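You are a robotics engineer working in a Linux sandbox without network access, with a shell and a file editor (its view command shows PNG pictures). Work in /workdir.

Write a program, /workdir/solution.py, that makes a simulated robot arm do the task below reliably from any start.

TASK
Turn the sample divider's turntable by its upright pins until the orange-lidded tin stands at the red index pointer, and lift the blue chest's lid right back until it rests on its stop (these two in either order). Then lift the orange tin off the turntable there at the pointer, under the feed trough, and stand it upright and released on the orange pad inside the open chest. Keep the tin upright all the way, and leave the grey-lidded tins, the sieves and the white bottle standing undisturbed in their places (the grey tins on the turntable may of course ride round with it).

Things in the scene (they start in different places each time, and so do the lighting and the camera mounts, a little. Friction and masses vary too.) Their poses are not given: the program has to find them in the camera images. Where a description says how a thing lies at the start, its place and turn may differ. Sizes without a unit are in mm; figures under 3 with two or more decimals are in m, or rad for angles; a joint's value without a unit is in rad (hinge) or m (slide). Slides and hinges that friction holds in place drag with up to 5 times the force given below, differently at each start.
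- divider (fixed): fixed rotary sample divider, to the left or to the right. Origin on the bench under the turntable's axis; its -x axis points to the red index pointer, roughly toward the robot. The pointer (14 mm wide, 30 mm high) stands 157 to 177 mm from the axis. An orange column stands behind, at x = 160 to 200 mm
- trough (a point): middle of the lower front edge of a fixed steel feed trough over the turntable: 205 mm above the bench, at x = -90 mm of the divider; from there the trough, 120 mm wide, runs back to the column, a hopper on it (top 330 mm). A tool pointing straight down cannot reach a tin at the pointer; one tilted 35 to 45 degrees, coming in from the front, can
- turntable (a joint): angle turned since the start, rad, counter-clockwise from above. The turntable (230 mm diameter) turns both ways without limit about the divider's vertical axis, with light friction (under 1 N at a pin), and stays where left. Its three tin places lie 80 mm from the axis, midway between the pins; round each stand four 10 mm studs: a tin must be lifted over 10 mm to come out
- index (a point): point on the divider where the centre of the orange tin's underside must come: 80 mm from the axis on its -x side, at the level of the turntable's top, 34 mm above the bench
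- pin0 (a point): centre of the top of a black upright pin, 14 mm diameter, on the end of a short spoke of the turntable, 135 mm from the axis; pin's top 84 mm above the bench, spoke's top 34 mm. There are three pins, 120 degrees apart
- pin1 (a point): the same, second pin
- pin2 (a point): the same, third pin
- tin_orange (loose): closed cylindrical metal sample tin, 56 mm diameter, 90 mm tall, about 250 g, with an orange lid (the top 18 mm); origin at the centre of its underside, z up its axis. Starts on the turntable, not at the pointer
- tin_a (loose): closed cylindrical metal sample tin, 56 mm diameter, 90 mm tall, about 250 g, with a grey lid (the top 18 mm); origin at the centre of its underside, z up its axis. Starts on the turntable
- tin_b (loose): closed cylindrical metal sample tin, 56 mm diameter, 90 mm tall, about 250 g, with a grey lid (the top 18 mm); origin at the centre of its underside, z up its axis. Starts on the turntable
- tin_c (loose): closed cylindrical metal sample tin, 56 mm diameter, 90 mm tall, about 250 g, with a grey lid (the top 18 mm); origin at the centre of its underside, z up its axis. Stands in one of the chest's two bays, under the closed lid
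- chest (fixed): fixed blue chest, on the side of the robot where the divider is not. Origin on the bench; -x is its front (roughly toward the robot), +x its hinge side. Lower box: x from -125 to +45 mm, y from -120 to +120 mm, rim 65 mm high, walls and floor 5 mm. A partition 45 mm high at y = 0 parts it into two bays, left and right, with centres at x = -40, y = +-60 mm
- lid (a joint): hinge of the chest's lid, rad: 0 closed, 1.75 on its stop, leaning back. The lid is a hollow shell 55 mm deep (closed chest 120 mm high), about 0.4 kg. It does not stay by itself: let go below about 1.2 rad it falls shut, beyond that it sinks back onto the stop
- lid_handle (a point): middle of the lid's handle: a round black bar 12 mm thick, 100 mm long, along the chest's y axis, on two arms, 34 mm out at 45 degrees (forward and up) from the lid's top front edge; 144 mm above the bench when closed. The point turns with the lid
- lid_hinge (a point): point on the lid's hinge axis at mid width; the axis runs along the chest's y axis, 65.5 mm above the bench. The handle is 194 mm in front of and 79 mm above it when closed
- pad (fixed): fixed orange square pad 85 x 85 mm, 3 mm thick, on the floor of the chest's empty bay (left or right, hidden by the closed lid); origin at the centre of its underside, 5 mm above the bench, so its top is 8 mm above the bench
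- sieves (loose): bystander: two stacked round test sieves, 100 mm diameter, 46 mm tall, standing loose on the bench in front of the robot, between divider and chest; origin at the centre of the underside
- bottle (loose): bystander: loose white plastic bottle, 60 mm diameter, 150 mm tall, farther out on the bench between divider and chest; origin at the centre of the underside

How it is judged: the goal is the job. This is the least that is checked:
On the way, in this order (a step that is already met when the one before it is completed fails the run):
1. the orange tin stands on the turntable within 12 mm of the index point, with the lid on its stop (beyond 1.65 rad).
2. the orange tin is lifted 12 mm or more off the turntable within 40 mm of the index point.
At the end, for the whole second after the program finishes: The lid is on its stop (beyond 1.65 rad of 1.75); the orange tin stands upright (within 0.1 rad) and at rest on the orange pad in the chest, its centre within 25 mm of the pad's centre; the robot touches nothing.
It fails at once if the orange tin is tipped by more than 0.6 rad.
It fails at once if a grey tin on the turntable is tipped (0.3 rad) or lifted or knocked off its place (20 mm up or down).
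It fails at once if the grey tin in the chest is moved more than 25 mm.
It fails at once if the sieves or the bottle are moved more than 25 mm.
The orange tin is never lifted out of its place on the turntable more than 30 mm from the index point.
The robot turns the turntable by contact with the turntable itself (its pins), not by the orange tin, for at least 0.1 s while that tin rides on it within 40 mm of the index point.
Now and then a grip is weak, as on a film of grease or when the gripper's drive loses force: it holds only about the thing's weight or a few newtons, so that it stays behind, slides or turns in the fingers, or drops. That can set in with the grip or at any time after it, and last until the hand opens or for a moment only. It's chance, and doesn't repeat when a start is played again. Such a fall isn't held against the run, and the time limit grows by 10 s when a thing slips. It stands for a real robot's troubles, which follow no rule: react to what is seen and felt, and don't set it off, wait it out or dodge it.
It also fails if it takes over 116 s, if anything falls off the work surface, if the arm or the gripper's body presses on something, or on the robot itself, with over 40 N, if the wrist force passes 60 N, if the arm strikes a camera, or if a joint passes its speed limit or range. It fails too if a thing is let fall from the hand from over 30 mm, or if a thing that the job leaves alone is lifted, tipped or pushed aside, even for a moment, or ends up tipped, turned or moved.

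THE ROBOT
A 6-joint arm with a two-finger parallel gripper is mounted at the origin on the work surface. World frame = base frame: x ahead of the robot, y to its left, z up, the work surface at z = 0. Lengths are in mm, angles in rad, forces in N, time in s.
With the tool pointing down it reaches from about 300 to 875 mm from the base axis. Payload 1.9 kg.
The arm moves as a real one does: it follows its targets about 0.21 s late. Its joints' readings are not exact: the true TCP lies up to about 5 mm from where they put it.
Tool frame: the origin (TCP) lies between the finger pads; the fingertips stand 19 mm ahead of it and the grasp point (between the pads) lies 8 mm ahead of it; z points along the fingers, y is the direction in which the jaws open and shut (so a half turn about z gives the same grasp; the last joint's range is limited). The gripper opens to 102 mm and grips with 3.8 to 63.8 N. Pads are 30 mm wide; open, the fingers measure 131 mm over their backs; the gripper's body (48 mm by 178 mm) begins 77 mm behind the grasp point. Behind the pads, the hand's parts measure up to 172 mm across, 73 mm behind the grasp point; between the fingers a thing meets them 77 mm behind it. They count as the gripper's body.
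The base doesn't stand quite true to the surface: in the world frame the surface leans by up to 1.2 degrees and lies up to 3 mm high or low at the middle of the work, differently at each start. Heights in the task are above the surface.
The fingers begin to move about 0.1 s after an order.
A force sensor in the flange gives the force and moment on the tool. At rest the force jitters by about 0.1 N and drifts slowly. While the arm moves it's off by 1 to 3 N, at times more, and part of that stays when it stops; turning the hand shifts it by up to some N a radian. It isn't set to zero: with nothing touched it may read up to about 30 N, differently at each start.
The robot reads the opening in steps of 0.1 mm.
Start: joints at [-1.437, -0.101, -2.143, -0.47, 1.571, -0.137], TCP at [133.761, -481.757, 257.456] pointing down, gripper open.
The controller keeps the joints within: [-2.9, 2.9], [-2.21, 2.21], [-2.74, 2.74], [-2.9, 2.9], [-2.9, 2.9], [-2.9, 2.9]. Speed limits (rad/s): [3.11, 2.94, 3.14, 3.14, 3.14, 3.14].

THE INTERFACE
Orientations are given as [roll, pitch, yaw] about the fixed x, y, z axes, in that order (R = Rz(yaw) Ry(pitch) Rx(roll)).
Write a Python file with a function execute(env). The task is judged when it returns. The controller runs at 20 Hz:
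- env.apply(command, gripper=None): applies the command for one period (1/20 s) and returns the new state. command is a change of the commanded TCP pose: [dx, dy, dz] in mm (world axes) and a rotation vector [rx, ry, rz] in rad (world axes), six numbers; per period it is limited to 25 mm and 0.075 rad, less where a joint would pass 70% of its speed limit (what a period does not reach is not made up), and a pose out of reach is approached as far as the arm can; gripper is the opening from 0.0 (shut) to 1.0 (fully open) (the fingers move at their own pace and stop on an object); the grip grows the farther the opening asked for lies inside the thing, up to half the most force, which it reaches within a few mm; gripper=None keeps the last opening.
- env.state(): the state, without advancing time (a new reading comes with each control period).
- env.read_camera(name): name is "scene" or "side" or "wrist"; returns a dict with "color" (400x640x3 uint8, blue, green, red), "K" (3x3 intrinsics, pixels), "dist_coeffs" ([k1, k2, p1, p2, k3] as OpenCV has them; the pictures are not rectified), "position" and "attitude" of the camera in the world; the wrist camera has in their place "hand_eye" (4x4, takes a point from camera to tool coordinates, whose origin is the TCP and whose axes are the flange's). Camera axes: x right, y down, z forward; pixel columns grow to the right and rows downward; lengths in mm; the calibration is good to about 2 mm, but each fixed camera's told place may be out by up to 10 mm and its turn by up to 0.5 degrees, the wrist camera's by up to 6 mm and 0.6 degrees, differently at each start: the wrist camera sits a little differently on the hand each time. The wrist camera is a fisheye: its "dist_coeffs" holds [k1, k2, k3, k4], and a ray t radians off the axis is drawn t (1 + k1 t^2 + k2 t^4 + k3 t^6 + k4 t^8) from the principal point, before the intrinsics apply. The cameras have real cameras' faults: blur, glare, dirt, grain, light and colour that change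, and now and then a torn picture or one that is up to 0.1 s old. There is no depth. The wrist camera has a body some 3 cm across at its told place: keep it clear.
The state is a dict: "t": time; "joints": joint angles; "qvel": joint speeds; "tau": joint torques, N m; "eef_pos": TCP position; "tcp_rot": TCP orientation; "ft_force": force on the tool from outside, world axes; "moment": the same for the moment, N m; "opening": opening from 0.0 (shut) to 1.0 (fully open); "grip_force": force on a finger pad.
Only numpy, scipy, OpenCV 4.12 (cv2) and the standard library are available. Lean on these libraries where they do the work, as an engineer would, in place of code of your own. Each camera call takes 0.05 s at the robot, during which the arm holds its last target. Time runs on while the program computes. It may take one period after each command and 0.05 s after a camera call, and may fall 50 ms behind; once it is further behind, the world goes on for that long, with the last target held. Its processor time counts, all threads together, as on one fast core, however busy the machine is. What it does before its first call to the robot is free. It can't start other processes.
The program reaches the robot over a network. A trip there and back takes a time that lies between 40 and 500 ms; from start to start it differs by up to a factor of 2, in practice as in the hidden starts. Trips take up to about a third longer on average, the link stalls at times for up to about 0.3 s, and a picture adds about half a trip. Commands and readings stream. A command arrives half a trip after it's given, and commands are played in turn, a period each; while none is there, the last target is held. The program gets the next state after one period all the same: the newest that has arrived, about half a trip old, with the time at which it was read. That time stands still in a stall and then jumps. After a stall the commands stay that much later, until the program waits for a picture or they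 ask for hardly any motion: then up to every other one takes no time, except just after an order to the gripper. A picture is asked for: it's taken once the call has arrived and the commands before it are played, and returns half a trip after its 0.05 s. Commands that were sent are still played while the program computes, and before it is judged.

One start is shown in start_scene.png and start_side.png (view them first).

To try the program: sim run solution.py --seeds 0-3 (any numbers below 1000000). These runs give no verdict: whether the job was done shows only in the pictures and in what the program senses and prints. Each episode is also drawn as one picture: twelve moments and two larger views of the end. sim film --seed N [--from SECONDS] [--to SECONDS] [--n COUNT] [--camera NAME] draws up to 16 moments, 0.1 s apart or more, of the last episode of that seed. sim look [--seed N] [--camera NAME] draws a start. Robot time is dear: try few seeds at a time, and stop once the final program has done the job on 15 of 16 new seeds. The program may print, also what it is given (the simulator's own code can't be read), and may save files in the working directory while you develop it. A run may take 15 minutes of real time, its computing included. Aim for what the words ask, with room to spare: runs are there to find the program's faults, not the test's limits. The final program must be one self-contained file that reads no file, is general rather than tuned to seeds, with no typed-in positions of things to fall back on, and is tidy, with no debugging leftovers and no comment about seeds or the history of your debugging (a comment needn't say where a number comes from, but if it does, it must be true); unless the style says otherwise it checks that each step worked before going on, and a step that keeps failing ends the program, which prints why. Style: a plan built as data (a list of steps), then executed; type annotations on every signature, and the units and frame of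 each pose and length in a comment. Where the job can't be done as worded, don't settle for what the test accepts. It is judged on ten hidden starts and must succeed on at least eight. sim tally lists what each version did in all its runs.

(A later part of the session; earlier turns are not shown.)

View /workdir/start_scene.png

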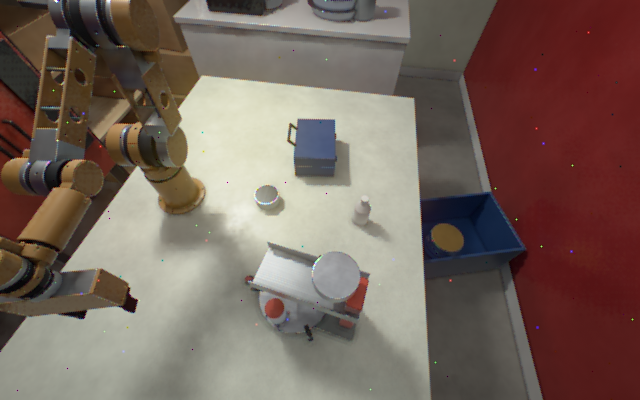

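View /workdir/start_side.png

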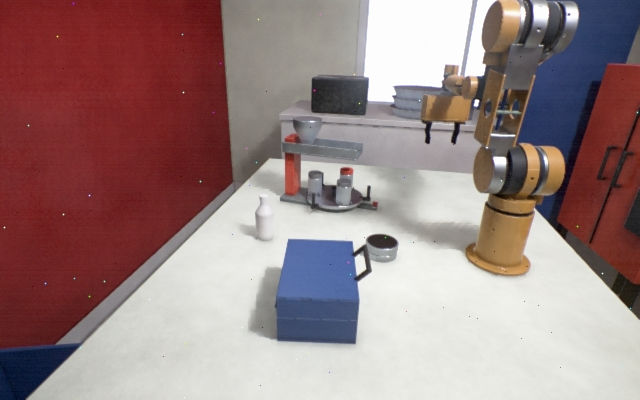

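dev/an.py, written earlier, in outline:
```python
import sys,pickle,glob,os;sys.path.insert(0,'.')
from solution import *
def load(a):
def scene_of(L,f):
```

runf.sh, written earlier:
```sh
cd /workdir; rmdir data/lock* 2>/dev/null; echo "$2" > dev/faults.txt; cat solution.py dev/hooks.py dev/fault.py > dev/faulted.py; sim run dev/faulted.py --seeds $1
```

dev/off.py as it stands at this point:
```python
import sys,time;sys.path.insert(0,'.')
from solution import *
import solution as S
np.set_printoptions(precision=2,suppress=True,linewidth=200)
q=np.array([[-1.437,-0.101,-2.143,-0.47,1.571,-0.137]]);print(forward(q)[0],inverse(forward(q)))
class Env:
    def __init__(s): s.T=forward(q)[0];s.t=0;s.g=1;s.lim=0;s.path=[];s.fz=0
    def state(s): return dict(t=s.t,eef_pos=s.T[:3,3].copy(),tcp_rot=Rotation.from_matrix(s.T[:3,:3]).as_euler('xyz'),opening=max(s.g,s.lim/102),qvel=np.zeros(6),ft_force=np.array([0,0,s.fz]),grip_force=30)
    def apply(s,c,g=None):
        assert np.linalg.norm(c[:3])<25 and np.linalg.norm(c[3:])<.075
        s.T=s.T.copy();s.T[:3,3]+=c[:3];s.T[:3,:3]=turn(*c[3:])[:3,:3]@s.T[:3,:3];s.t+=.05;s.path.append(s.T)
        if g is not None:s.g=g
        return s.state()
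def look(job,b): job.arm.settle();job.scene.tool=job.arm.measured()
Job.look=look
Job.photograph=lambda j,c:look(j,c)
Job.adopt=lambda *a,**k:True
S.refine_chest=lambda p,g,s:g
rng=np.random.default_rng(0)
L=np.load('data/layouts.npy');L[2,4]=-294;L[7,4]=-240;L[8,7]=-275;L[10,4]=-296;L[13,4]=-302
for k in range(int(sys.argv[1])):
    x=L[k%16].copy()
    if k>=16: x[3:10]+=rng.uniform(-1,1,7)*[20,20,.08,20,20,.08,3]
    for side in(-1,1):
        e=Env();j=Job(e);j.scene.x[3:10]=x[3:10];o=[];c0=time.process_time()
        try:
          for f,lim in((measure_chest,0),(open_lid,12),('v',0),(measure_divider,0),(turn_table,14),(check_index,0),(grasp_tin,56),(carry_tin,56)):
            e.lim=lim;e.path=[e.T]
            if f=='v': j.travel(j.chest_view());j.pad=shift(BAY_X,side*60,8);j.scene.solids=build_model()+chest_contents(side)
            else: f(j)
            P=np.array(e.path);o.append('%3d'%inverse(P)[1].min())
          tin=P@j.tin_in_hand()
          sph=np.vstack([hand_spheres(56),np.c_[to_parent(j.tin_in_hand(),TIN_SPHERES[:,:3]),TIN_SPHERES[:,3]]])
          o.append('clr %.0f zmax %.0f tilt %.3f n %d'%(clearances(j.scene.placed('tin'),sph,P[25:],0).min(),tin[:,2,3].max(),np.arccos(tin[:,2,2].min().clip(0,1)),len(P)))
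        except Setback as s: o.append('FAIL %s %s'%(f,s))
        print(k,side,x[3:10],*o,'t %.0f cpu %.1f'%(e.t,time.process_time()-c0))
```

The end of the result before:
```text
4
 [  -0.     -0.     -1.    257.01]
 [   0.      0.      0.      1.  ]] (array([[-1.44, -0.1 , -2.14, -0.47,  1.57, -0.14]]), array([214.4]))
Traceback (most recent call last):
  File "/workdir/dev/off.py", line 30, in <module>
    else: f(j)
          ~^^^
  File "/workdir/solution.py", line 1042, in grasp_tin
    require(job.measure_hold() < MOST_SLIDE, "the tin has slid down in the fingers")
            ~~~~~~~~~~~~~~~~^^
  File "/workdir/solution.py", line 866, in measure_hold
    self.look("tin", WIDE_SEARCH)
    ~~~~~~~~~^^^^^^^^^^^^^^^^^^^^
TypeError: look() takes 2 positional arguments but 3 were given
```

```bash
cd /workdir; sed -i 's/^def look(job,b):/def look(job,b,r=None):/' dev/off.py; wc solution.py; grep -n "^def \|^class " solution.py | awk -F'[ (:]' '{print $3}' | sort | uniq -d; (OMP_NUM_THREADS=1 python3 dev/off.py 48 > /tmp/o.txt; grep -c . /tmp/o.txt; grep FAIL /tmp/o.txt; tail -2 /tmp/o.txt)
```

```bash
cd /workdir; bash dev/runf.sh 15-18 "[('set_tin_down',45,14),('carry_tin',64,14),('carry_tin',40,14),('grasp_tin',72,14)]"
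```

```text
 1131  7589 61176 solution.py
4
 [  -0.     -0.     -1.    257.01]
 [   0.      0.      0.      1.  ]] (array([[-1.44, -0.1 , -2.14, -0.47,  1.57, -0.14]]), array([214.4]))
Traceback (most recent call last):
  File "/workdir/dev/off.py", line 32, in <module>
    tin=P@j.tin_in_hand()
          ^^^^^^^^^^^^^
AttributeError: 'Job' object has no attribute 'tin_in_hand'
```

```text
seed 15: ran (30.0 s, 2.15 s of it while the program computed)
  peaks (forces smoothed over 0.04 s; joint_speed as a share of its limit): {'wrist_N': 4.47, 'joint_speed': 0.41}
  printed:
    fault ('set_tin_down', 45, 14)
    24.3 s: check_lid failed: the lid is seen neither open nor shut
    26.4 s: check_lid failed: the lid is seen neither open nor shut
    28.4 s: check_lid failed: the lid is seen neither open nor shut
    Giving up: check_lid failed 3 times.
    /workdir/data/r_22068230.pkl find_fixt 0 measure_c 2 open_lid 6 check_lid 21 check_lid 24 check_lid 26
seed 16: ran (76.19 s, 4.21 s of it while the program computed)
  peaks (forces smoothed over 0.04 s; joint_speed as a share of its limit): {'wrist_N': 6.35, 'joint_speed': 0.41}
  printed:
    fault ('carry_tin', 64, 14)
    57.8 s: carry_tin failed: the tin has slipped out of the fingers
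    66.5 s: find_tin failed: the tin is not standing anywhere near where it was lost
    74.1 s: find_tin failed: the tin is not standing anywhere near where it was lost
    Giving up: find_tin failed 2 times.
    /workdir/data/r_22076208.pkl find_fixt 0 measure_c 2 open_lid 8 check_lid 22 find_pad 26 measure_d 27 turn_tabl 31 check_ind 43 grasp_tin 47 carry_tin 53 find_tin 58 find_tin 66
seed 17: ran (70.97 s, 5.97 s of it while the program computed)
  peaks (forces smoothed over 0.04 s; joint_speed as a share of its limit): {'wrist_N': 12.89, 'joint_speed': 0.41}
  printed:
    fault ('grasp_tin', 72, 14)
    46.3 s: check_index failed: the wrist camera does not show the tin where it is expected
    57.8 s: check_index failed: the wrist camera does not show the tin where it is expected
    69.4 s: check_index failed: the wrist camera does not show the tin where it is expected
    Giving up: check_index failed 3 times.
    /workdir/data/r_22076583.pkl find_fixt 0 measure_c 2 open_lid 6 check_lid 20 find_pad 24 measure_d 25 turn_tabl 28 check_ind 42 measure_d 46 turn_tabl 51 check_ind 51 measure_d 58 turn_tabl 63 check_ind 63
seed 18: ran (90.58 s, 5.19 s of it while the program computed)
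  peaks (forces smoothed over 0.04 s; joint_speed as a share of its limit): {'wrist_N': 7.02, 'joint_speed': 0.42}
  printed:
    fault ('carry_tin', 40, 14)
    56.3 s: carry_tin failed: the tin has slipped out of the fingers
    71.1 s: grasp_tin failed: the wrist camera does not show the tin where it is expected
    80.0 s: find_tin failed: the tin is not standing anywhere near where it was lost
    88.4 s: find_tin failed: the tin is not standing anywhere near where it was lost
    Giving up: find_tin failed 2 times.
    /workdir/data/r_22079131.pkl find_fixt 0 measure_c 2 open_lid 8 check_lid 22 find_pad 26 measure_d 27 turn_tabl 31 check_ind 43 grasp_tin 47 carry_tin 53 find_tin 56 grasp_tin 65 find_tin 71 find_tin 80
seed 15 drawn, picture: /workdir/pics/film_37_15.png
seed 16 drawn, picture: /workdir/pics/film_37_16.png
seed 17 drawn, picture: /workdir/pics/film_37_17.png
seed 18 drawn, picture: /workdir/pics/film_37_18.png
4 run
```

```bash
cd /workdir; python3 dev/an.py 22068230 f | tail -8 | head -5; python3 dev/an.py 22076583 f | tail -n +11 | head -9; python3 dev/an.py 22079131 f | tail -6;python3 - <<'E'
import sys;sys.path.insert(0,'dev')
from an import *
A=load('22068230');B=load('22076583');C=load('22079131');D=load('22076208')
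I=[draw(A,A['fits'][i]) for i in (10,11,12)]+[draw(B,B['fits'][i]) for i in (14,15,16)]
fi=[i for i,f in enumerate(C['fits']) if f['step']=='find_tin'];I+=[draw(C,C['fits'][i]) for i in (fi[0],fi[1],fi[1]+1)]
cv2.imwrite('pics/a.png',np.vstack([np.hstack(I[i:i+3]) for i in range(0,9,3)]))
cv2.imwrite('pics/b.png',np.vstack([np.hstack([L['pics'][i][0][1]['color'] for i in (-4,-3,-1)]) for L in (C,D)]))
E
```

View /workdir/pics/a.png

View /workdir/pics/b.png

```text
10 measure_che [-0.11 11.77  1.61] [ 590.92 -300.12   -0.07  472.04  327.43   -0.19    1.1    -0.  ] [-0.18  0.08  0.02 -0.   -0.  ] [ 0.63  0.74  1.39  1.51  3.7  -2.35] lid 0.85 div 0.68 tab 0.87 tin 1.00
11 open_lid    [-0.11 10.89  1.32] [ 589.79 -302.7    -0.07  471.27  325.31   -0.19    1.1    -0.  ] [-0.2   0.09  0.02 -0.   -0.  ] [ 2.83  1.8   1.26  1.46  4.55 -1.97] che 0.24 lid 1.00
12 check_lid   [-0.14 10.74  2.63] [ 589.41 -302.59   -0.07  471.19  324.43   -0.19    1.1     1.76] [-0.11  0.11  0.02 -0.   -0.  ] [ 2.73  2.05  1.32  2.18  5.09 -2.12] che 0.83 lid 0.17 div 0.89 tab 0.86 tin 1.00
13 check_lid   [-0.14 10.87  2.38] [ 590.01 -302.53   -0.07  471.19  324.7    -0.19    1.1     0.  ] [-0.12  0.13  0.02 -0.   -0.  ] [ 2.53  2.1   1.41  1.99  4.92 -2.03] lid 0.07 div 0.86 tab 0.86 tin 1.00
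14 check_lid   [-0.14 10.75  2.68] [ 589.42 -302.56   -0.07  471.16  324.42   -0.19    1.1     1.76] [-0.11  0.11  0.02 -0.   -0.  ] [ 2.72  2.05  1.33  2.18  5.1  -2.14] che 0.83 lid 0.14 div 0.89 tab 0.86 tin 1.00
10 measure_che [ 2.3  10.15 -2.58] [ 569.17 -198.6     0.03  519.51  178.4    -0.05   -1.4    -0.  ] [ 0.03 -0.19  0.02  0.    0.  ] [-0.91  1.02  3.89 -1.55  0.14 -5.59] lid 0.94 div 0.90 tab 0.93 tin 0.94
11 open_lid    [ 1.76 10.58 -2.27] [ 567.31 -198.01    0.03  518.01  178.97   -0.05   -1.4    -0.  ] [ 0.04 -0.19  0.02  0.    0.  ] [-1.74  2.35  4.51 -2.58 -0.16 -4.7 ] che 0.60 lid 0.95 div 0.06 tab 0.84
12 check_lid   [ 1.79 10.59 -2.19] [ 567.29 -197.89    0.03  517.85  178.79   -0.06   -1.4     1.76] [-0.01 -0.12  0.02  0.   -0.  ] [-1.71  2.42  4.68 -2.61 -0.05 -5.54] che 1.00 lid 0.95 div 0.89 tab 0.93 tin 0.94
13 find_pad    [ 1.79 10.56 -2.  ] [ 567.22 -197.85    0.03  517.74  178.63   -0.06   -1.4     1.76] [-0.07 -0.07  0.03  0.   -0.  ] [-1.67  2.5   4.78 -2.49 -0.   -5.89] che 1.00 lid 0.95 div 0.89 tab 0.94 tin 0.94
14 measure_div [ 1.41 11.38 -3.19] [ 567.75 -198.54    0.04  517.12  178.14   -0.06   -1.4     1.76] [-0.1   0.03  0.03 -0.   -0.  ] [-0.22  1.93  5.59 -2.29 -1.9  -8.77] che 0.98 lid 0.97 div 0.88 tab 0.91
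15 turn_table  [ 1.39 12.16 -2.51] [ 567.48 -199.25    0.03  517.54  177.56   -0.06   -1.4     1.76] [-0.04  0.23  0.04 -0.   -0.  ] [ 0.63  2.03  5.74 -2.82 -2.68 -7.04] che 0.95 div 0.11 tab 0.75 tin 0.97
16 check_index [ 1.61 12.37 -2.08] [ 567.22 -199.4     0.03  517.53  177.68   -0.06   -0.      1.76] [-0.06  0.21  0.04 -0.   -0.  ] [ 0.8   2.17  5.52 -2.87 -3.62 -6.75] che 0.99 lid 0.94 tab 0.75
17 check_index [ 1.63 12.4  -2.05] [ 567.2  -199.4     0.03  517.53  177.68   -0.06   -0.      1.76] [-0.06  0.2   0.04 -0.   -0.  ] [ 0.81  2.18  5.5  -2.89 -3.67 -6.7 ] che 0.99 lid 0.95 tab 0.74
18 measure_div [ 1.41 11.9  -3.02] [ 567.55 -199.51    0.03  517.53  177.65   -0.06   -0.01    1.76] [-0.05  0.28  0.04 -0.   -0.  ] [ 0.84  2.04  5.66 -2.59 -3.01 -7.6 ] che 1.00 lid 0.97 div 1.00 tab 0.91
33 find_tin    [  2.39   6.65 -14.37] [ 630.69  211.23    0.03  493.6  -354.11   -0.17   -0.01    1.76] [-2.54  2.66 -0.66 -0.   -0.  ] [-1.33 -4.76  5.28 -1.7   0.49 -6.46] che 0.81 lid 0.66 div 0.39 tab 0.20 tin 0.41
34 find_tin    [  2.41   6.64 -14.42] [ 630.69  211.21    0.03  493.59 -354.08   -0.17   -0.01    1.76] [-2.25  2.11 -0.38 -0.   -0.  ] [-1.36 -4.7   5.28 -1.48  0.62 -6.49] che 0.80 lid 0.74 div 0.33 tab 0.55 tin 0.39
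35 find_tin    [  2.38   6.63 -14.4 ] [ 630.7   211.23    0.03  493.62 -354.12   -0.17   -0.01    1.76] [-4.85  3.66 -0.76 -0.   -0.  ] [-1.33 -4.77  5.28 -1.68  0.5  -6.47] che 0.81 lid 0.66 div 0.44 tab 0.23 tin 0.39
36 find_tin    [  2.41   6.63 -14.46] [ 630.69  211.22    0.03  493.6  -354.07   -0.17   -0.01    1.76] [-2.53 -1.07 -0.07  0.   -0.  ] [-1.37 -4.7   5.3  -1.5   0.61 -6.51] che 0.80 lid 0.74 div 0.28 tab 0.55 tin 0.44
37 find_tin    [  2.4    6.63 -14.4 ] [ 630.72  211.23    0.03  493.6  -354.13   -0.17   -0.01    1.76] [0. 0. 0. 0. 0.] [-1.35 -4.77  5.29 -1.65  0.51 -6.43] che 0.81 lid 0.66 div 0.83 tab 0.22
38 find_tin    [  2.42   6.62 -14.43] [ 630.7   211.21    0.03  493.59 -354.09   -0.17   -0.01    1.76] [-0. -0. -0. -0. -0.] [-1.36 -4.7   5.29 -1.46  0.62 -6.49] che 0.80 lid 0.74 div 0.63 tab 0.55
```

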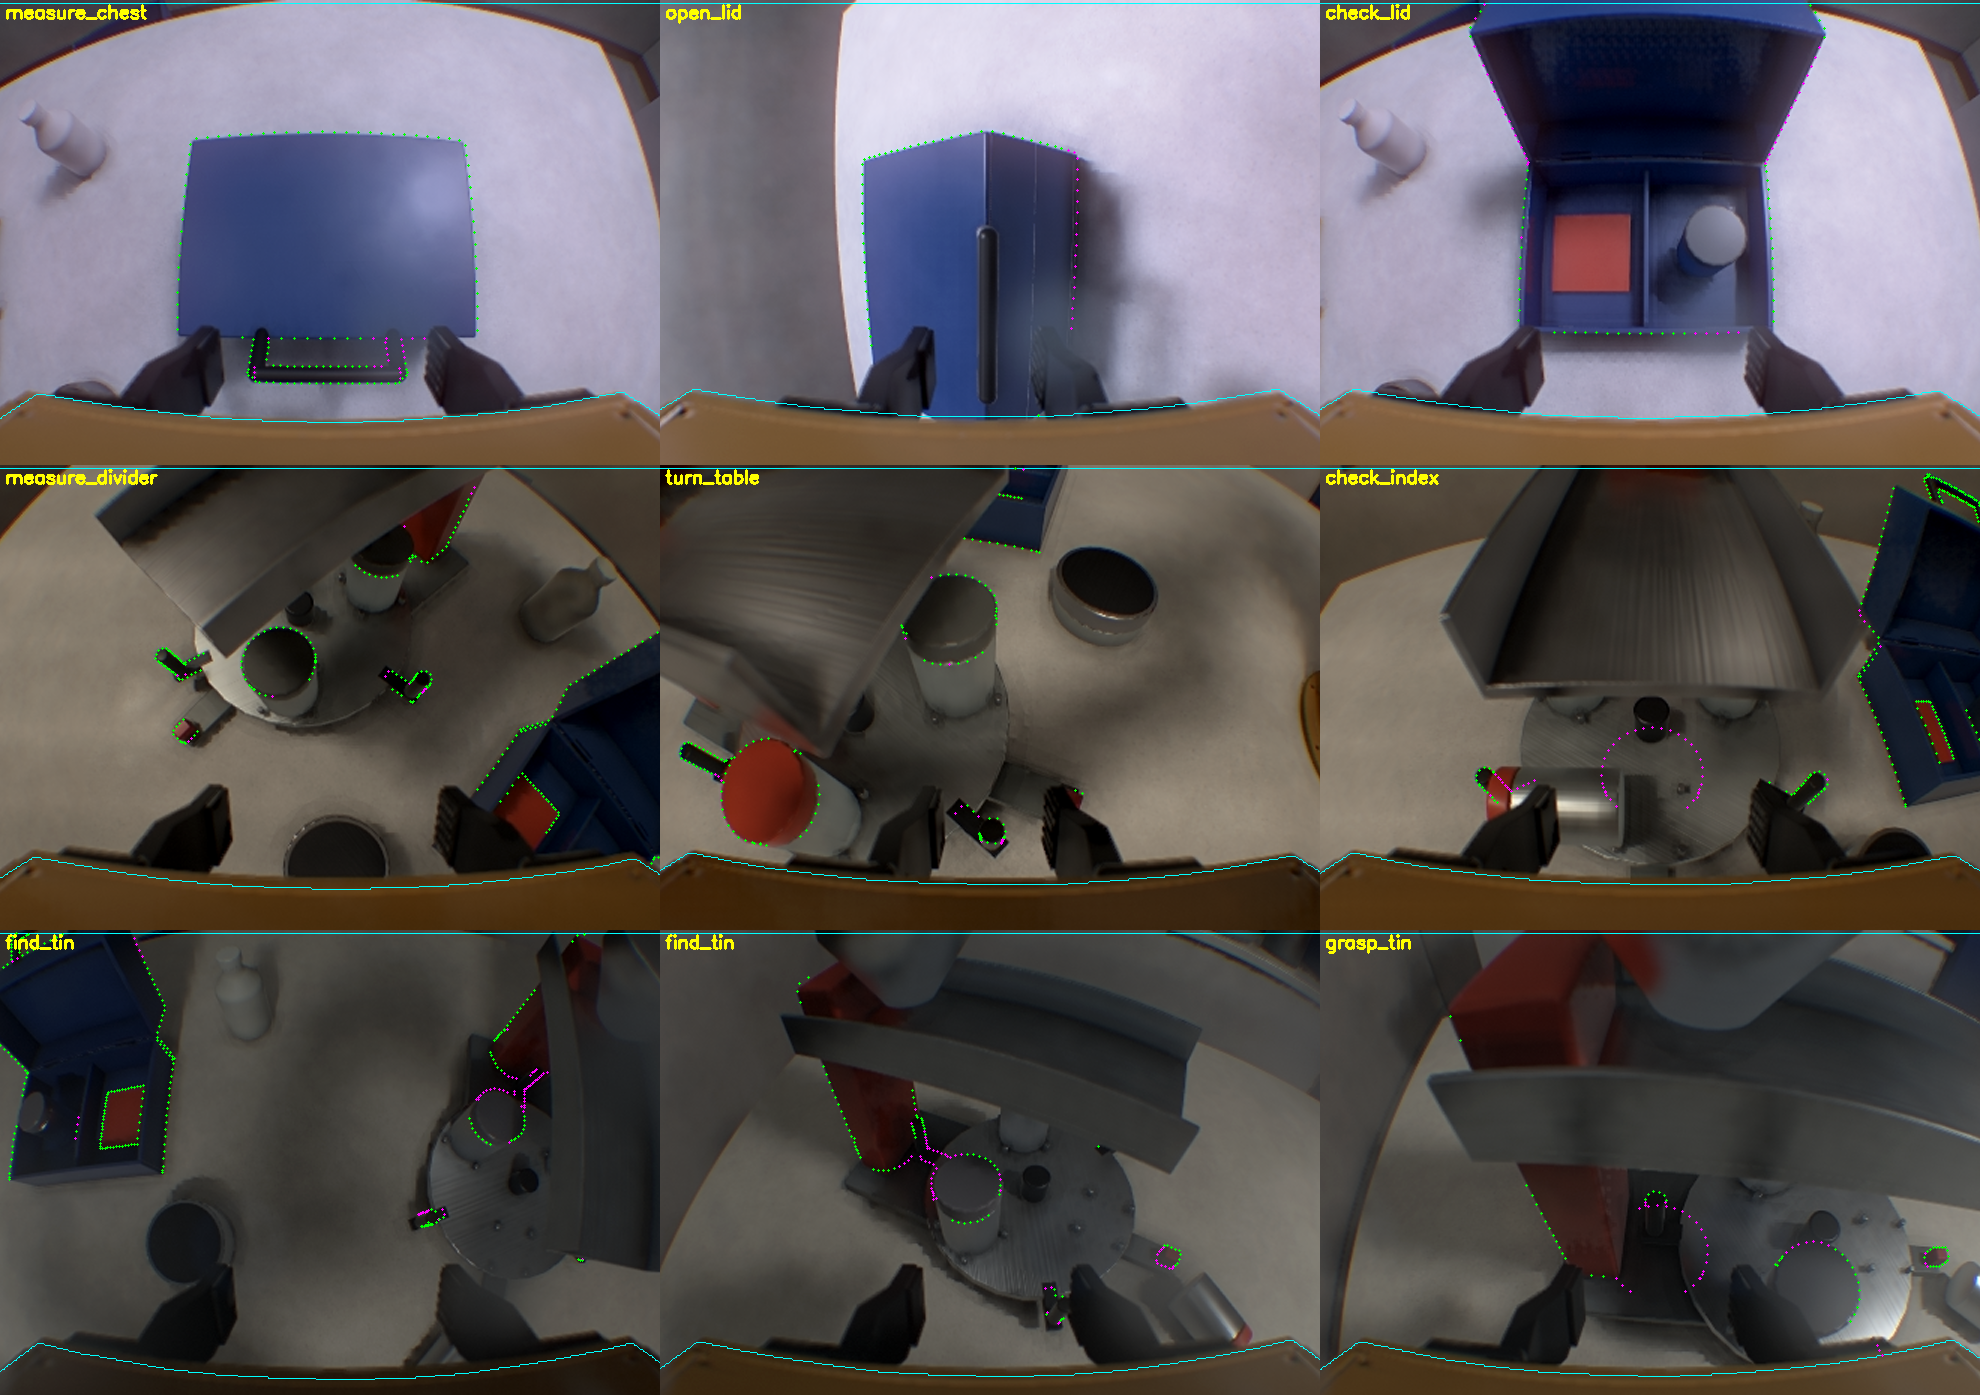

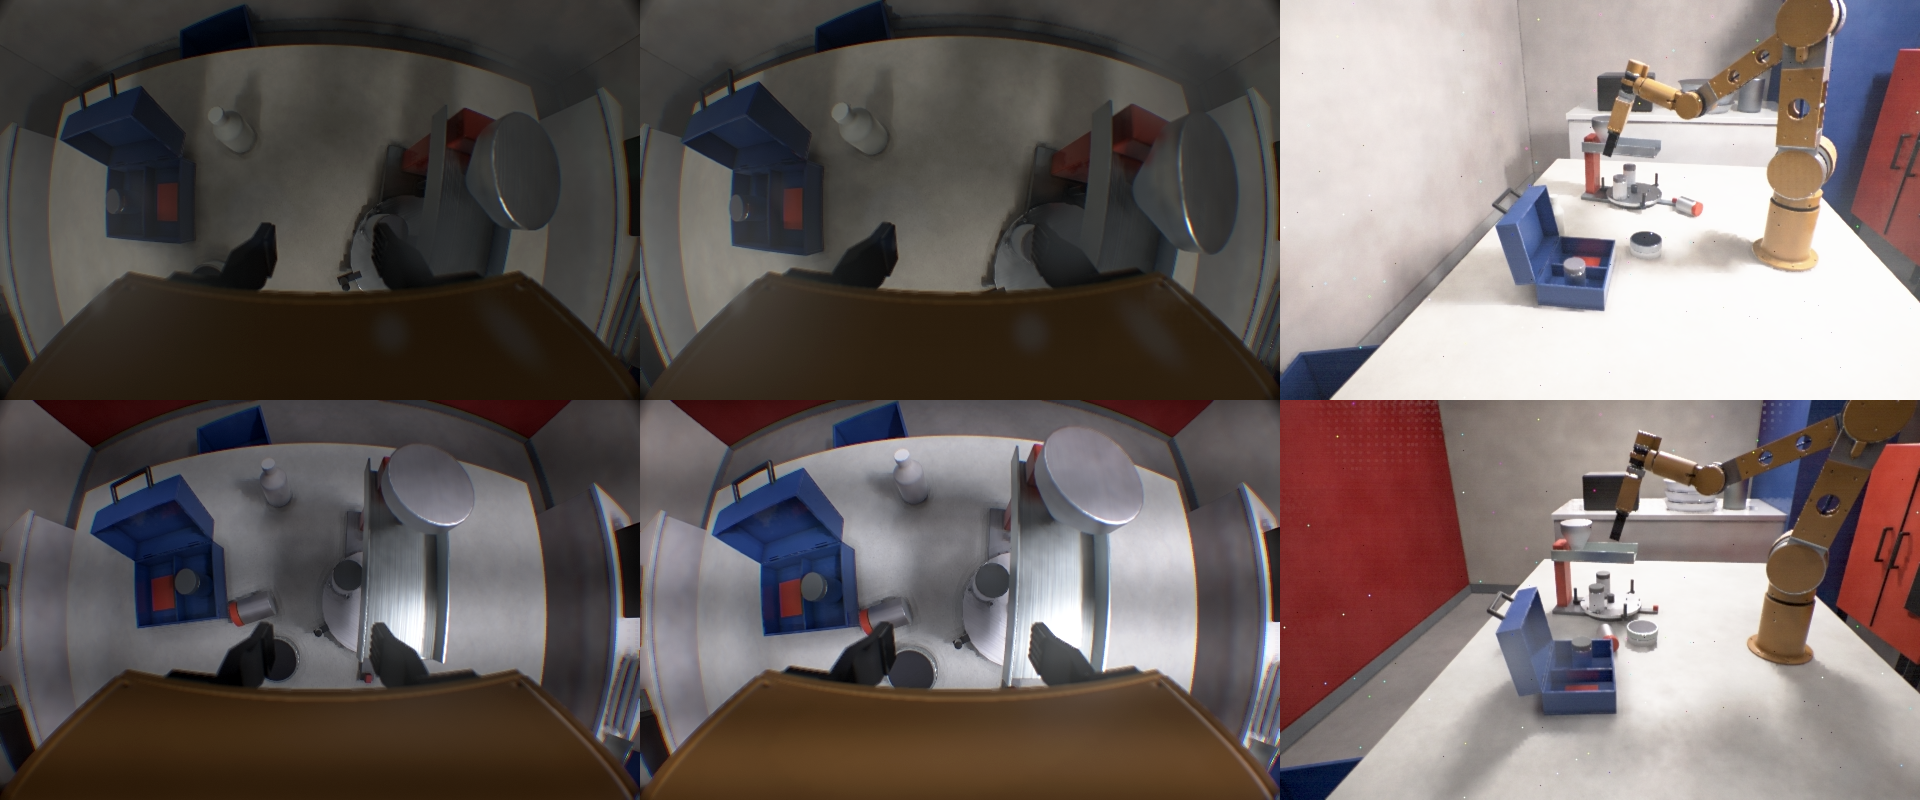

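```bash
cd /workdir; sim film --seed 17 --from 34 --to 45 --n 16 --camera side; python3 - <<'E'
import sys;sys.path.insert(0,'dev')
from an import *
L=load('22076583');S,_=scene_of(L,L['fits'][16])
for s,p,o,st in [r for r in L['states'] if 33<r[0]['t']<45][::4]:
    T=from_rpy(s['eef_pos'],s['tcp_rot']);D=np.linalg.inv(S['divider'])@T
    c=clearances([q for q in S.placed() if q[0].body=='tin'],hand_spheres(s['opening']*102),T[None],-99)[0]
    print('%.1f'%s['t'],st[:7],D[:3,3].round(),D[:3,2],s['ft_force'].round(1),'%.0f'%(s['opening']*102),c.min().round(),c.argmin())
E
```

```text
picture: /workdir/pics/part_0_17.png
33.7 turn_ta [-129.   51.  119.] [ 0.19 -0.49 -0.85] [17.9  1.1 -6.9] 48 20.0 10
33.9 turn_ta [-129.   51.  119.] [ 0.19 -0.49 -0.85] [18.2  0.8 -7.4] 48 20.0 10
34.1 turn_ta [-129.   51.  119.] [ 0.19 -0.49 -0.85] [18.1  0.9 -6.9] 48 20.0 10
34.3 turn_ta [-128.   52.  116.] [ 0.19 -0.49 -0.85] [18.1  1.3 -6.6] 48 20.0 10
34.5 turn_ta [-129.   51.  105.] [ 0.19 -0.49 -0.85] [18.1  1.5 -6.7] 48 19.0 10
34.7 turn_ta [-129.   51.   93.] [ 0.19 -0.49 -0.85] [18.3  2.  -6.4] 48 19.0 10
34.9 turn_ta [-128.   50.   83.] [ 0.19 -0.49 -0.85] [18.   1.5 -6.6] 48 19.0 10
35.1 turn_ta [-128.   50.   76.] [ 0.19 -0.49 -0.85] [18.   1.4 -6.9] 48 18.0 10
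35.3 turn_ta [-128.   50.   75.] [ 0.19 -0.49 -0.85] [18.   1.2 -6.9] 48 18.0 10
35.5 turn_ta [-128.   50.   75.] [ 0.19 -0.49 -0.85] [18.2  1.3 -6.6] 48 18.0 10
35.7 turn_ta [-128.   50.   75.] [ 0.19 -0.49 -0.85] [18.   1.6 -6.9] 47 18.0 10
35.9 turn_ta [-128.   50.   75.] [ 0.19 -0.49 -0.85] [17.9  1.2 -6.8] 18 19.0 10
36.1 turn_ta [-128.   50.   75.] [ 0.19 -0.49 -0.85] [18.   1.3 -7. ] 17 19.0 10
36.3 turn_ta [-128.   50.   75.] [ 0.19 -0.49 -0.85] [17.9  1.5 -6.9] 17 19.0 10
36.5 turn_ta [-128.   50.   75.] [ 0.19 -0.49 -0.85] [17.9  1.6 -7. ] 17 19.0 10
36.7 turn_ta [-128.   50.   75.] [ 0.19 -0.49 -0.85] [17.9  1.5 -6.9] 17 19.0 10
36.9 turn_ta [-129.   47.   75.] [ 0.2  -0.48 -0.85] [18.9  2.9 -7.4] 17 17.0 10
37.1 turn_ta [-131.   37.   74.] [ 0.24 -0.46 -0.85] [18.5  3.  -5.9] 17 12.0 10
37.3 turn_ta [-134.   23.   74.] [ 0.29 -0.43 -0.85] [18.   3.3 -6.2] 17 6.0 10
37.5 turn_ta [-135.    7.   73.] [ 0.34 -0.4  -0.85] [18.4  3.  -6.6] 17 1.0 10
37.7 turn_ta [-135.   -9.   73.] [ 0.38 -0.35 -0.85] [17.   2.7 -6.1] 17 -0.0 10
37.9 turn_ta [-133.  -25.   73.] [ 0.42 -0.31 -0.86] [18.8  2.6 -8.6] 17 1.0 10
38.1 turn_ta [-130.  -40.   73.] [ 0.45 -0.26 -0.86] [ 21.8   3.9 -10.2] 17 6.0 10
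38.3 turn_ta [-124.  -55.   73.] [ 0.48 -0.2  -0.86] [ 27.1   5.7 -10. ] 17 11.0 11
38.5 turn_ta [-117.  -69.   73.] [ 0.49 -0.14 -0.86] [ 27.1   7.3 -11. ] 17 17.0 11
38.7 turn_ta [-109.  -82.   73.] [ 0.51 -0.08 -0.86] [ 25.7   8.2 -10.8] 17 18.0 0
38.9 turn_ta [-99. -94.  73.] [ 0.52 -0.02 -0.86] [24.6  8.4 -9.5] 17 21.0 0
39.1 turn_ta [ -87. -105.   73.] [ 0.52  0.03 -0.86] [20.7  7.  -9.5] 17 25.0 0
39.3 turn_ta [ -77. -114.   74.] [ 0.51  0.08 -0.85] [ 21.    6.1 -10.2] 17 30.0 0
39.5 turn_ta [ -72. -118.   74.] [ 0.51  0.1  -0.85] [ 19.6   5.9 -10.1] 17 33.0 0
39.7 turn_ta [ -71. -118.   74.] [ 0.51  0.11 -0.85] [18.   4.6 -9.1] 17 34.0 0
39.9 turn_ta [ -71. -118.   74.] [ 0.51  0.11 -0.85] [17.8  4.4 -8.6] 17 34.0 0
40.1 turn_ta [ -71. -118.   74.] [ 0.51  0.11 -0.85] [17.7  4.1 -9.8] 17 34.0 0
40.3 turn_ta [ -70. -120.   75.] [ 0.51  0.11 -0.85] [16.3 -0.2 -7. ] 45 34.0 0
40.5 turn_ta [ -70. -119.   75.] [ 0.51  0.11 -0.85] [16.4 -0.4 -7.1] 48 34.0 0
40.7 turn_ta [ -70. -119.   75.] [ 0.51  0.11 -0.85] [16.  -0.2 -7.1] 48 34.0 0
40.9 turn_ta [ -70. -119.   75.] [ 0.51  0.11 -0.85] [16.  -0.4 -7.4] 48 34.0 0
41.1 turn_ta [ -70. -119.   75.] [ 0.51  0.11 -0.85] [15.8 -0.1 -7.3] 48 34.0 0
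41.3 turn_ta [ -70. -119.   77.] [ 0.51  0.11 -0.85] [15.9 -0.6 -7.6] 48 34.0 0
41.5 turn_ta [ -70. -119.   89.] [ 0.51  0.11 -0.85] [16.4 -0.4 -7.9] 48 40.0 12
41.7 check_i [ -69. -118.  109.] [ 0.52  0.11 -0.85] [16.   0.  -7.1] 48 41.0 11
42.2 check_i [ -70. -118.  119.] [ 0.51  0.11 -0.85] [16.6 -0.4 -7.3] 92 23.0 11
42.4 check_i [ -70. -118.  119.] [ 0.51  0.11 -0.85] [16.4 -0.5 -7.3] 94 22.0 11
42.6 check_i [ -71. -118.  120.] [ 0.52  0.11 -0.85] [17.  -0.1 -7.3] 94 22.0 11
42.8 check_i [ -76. -110.  124.] [ 0.54  0.1  -0.84] [16.  -1.1 -7.5] 94 15.0 10
43.0 check_i [-85. -85. 135.] [ 0.56  0.06 -0.83] [16.4 -1.  -7.8] 94 -7.0 10
43.2 check_i [-99. -39. 153.] [ 0.59  0.01 -0.81] [17.1 -0.3 -6.6] 94 10.0 10
43.4 check_i [-114.   -4.  163.] [ 0.62 -0.   -0.79] [16.4  0.7 -6.3] 94 32.0 10
43.6 check_i [-121.    3.  156.] [ 0.63 -0.01 -0.77] [16.8 -0.2 -7.5] 94 32.0 13
43.8 check_i [-122.    0.  148.] [ 0.64 -0.   -0.77] [16.9 -0.2 -7.6] 94 29.0 10
44.0 check_i [-121.   -1.  148.] [ 0.64 -0.   -0.76] [16.7 -0.  -6.7] 94 28.0 10
44.2 check_i [-121.   -1.  149.] [ 0.65  0.   -0.76] [17.  -0.4 -7.4] 94 28.0 10
```

View /workdir/pics/part_0_17.png

```bash
cd /workdir; cat > dev/routes.py <<'E'
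import sys;sys.path.insert(0,'dev')
from an import *
for f in sorted(glob.glob('data/r_*'),key=os.path.getmtime)[-int(sys.argv[1]):]:
    L=pickle.load(open(f,'rb'));F=[q for q in L['fits'] if q['step']=='check_index']
    if not F: continue
    S,_=scene_of(L,F[0]);o=[]
    for step,bodies in (('check_index',('tin',)),('check_index',('table','divider')),('turn_table',('divider',)),('measure_divider',('divider','lid')),('measure_chest',('divider',)),('carry_tin',('divider','chest','lid','table'))):
        R=[r[0] for r in L['states'] if r[3]==step];ob=[q for q in S.placed() if q[0].body in bodies]
        o.append(min([clearances(ob,hand_spheres(s['opening']*102),from_rpy(s['eef_pos'],s['tcp_rot'])[None],-99).min() for s in R[::2]]+[99]))
    print(f[7:15],np.array(o).round())
E
python3 dev/routes.py 18
```

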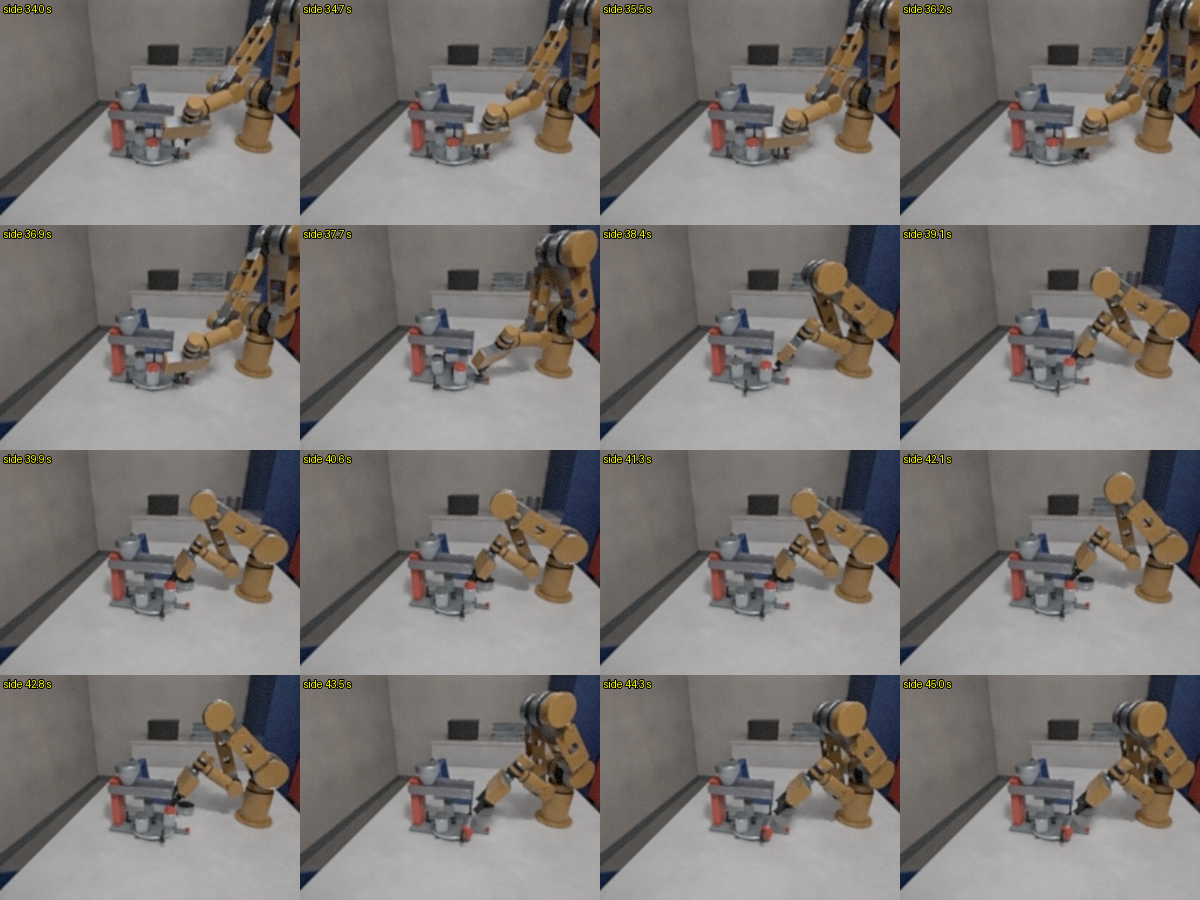

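```text
21925155 [18. 17. 19. 68. 22. 23.]
21925596 [13. 13. 24. 66. 20. 24.]
21926645 [16. 11. 24. 71. 99. 24.]
21985044 [17. 11. 24. 68. 99. 20.]
22000525 [16. 11. 24. 69. 22. 24.]
22001213 [15. 11. 21. 69. 99. 24.]
22001248 [16.  7. 17. 69. 99. 16.]
22001417 [13. 10. 24. 67. 18. 15.]
22011922 [15. 10. 23. 68. 99. 24.]
22028514 [17. 10. 24. 68. 22. 23.]
22033576 [16.  9. 24. 68. 17. 23.]
22034047 [17. 12. 20. 65. 99. 12.]
22036339 [18. 11. 17. 66. 19. 14.]
22076208 [16. 15. 24. 69. 18. 14.]
22076583 [-7. 11.  0.  7. 99. 99.]
22079131 [13. 15. 21. 71. 18. 15.]
```

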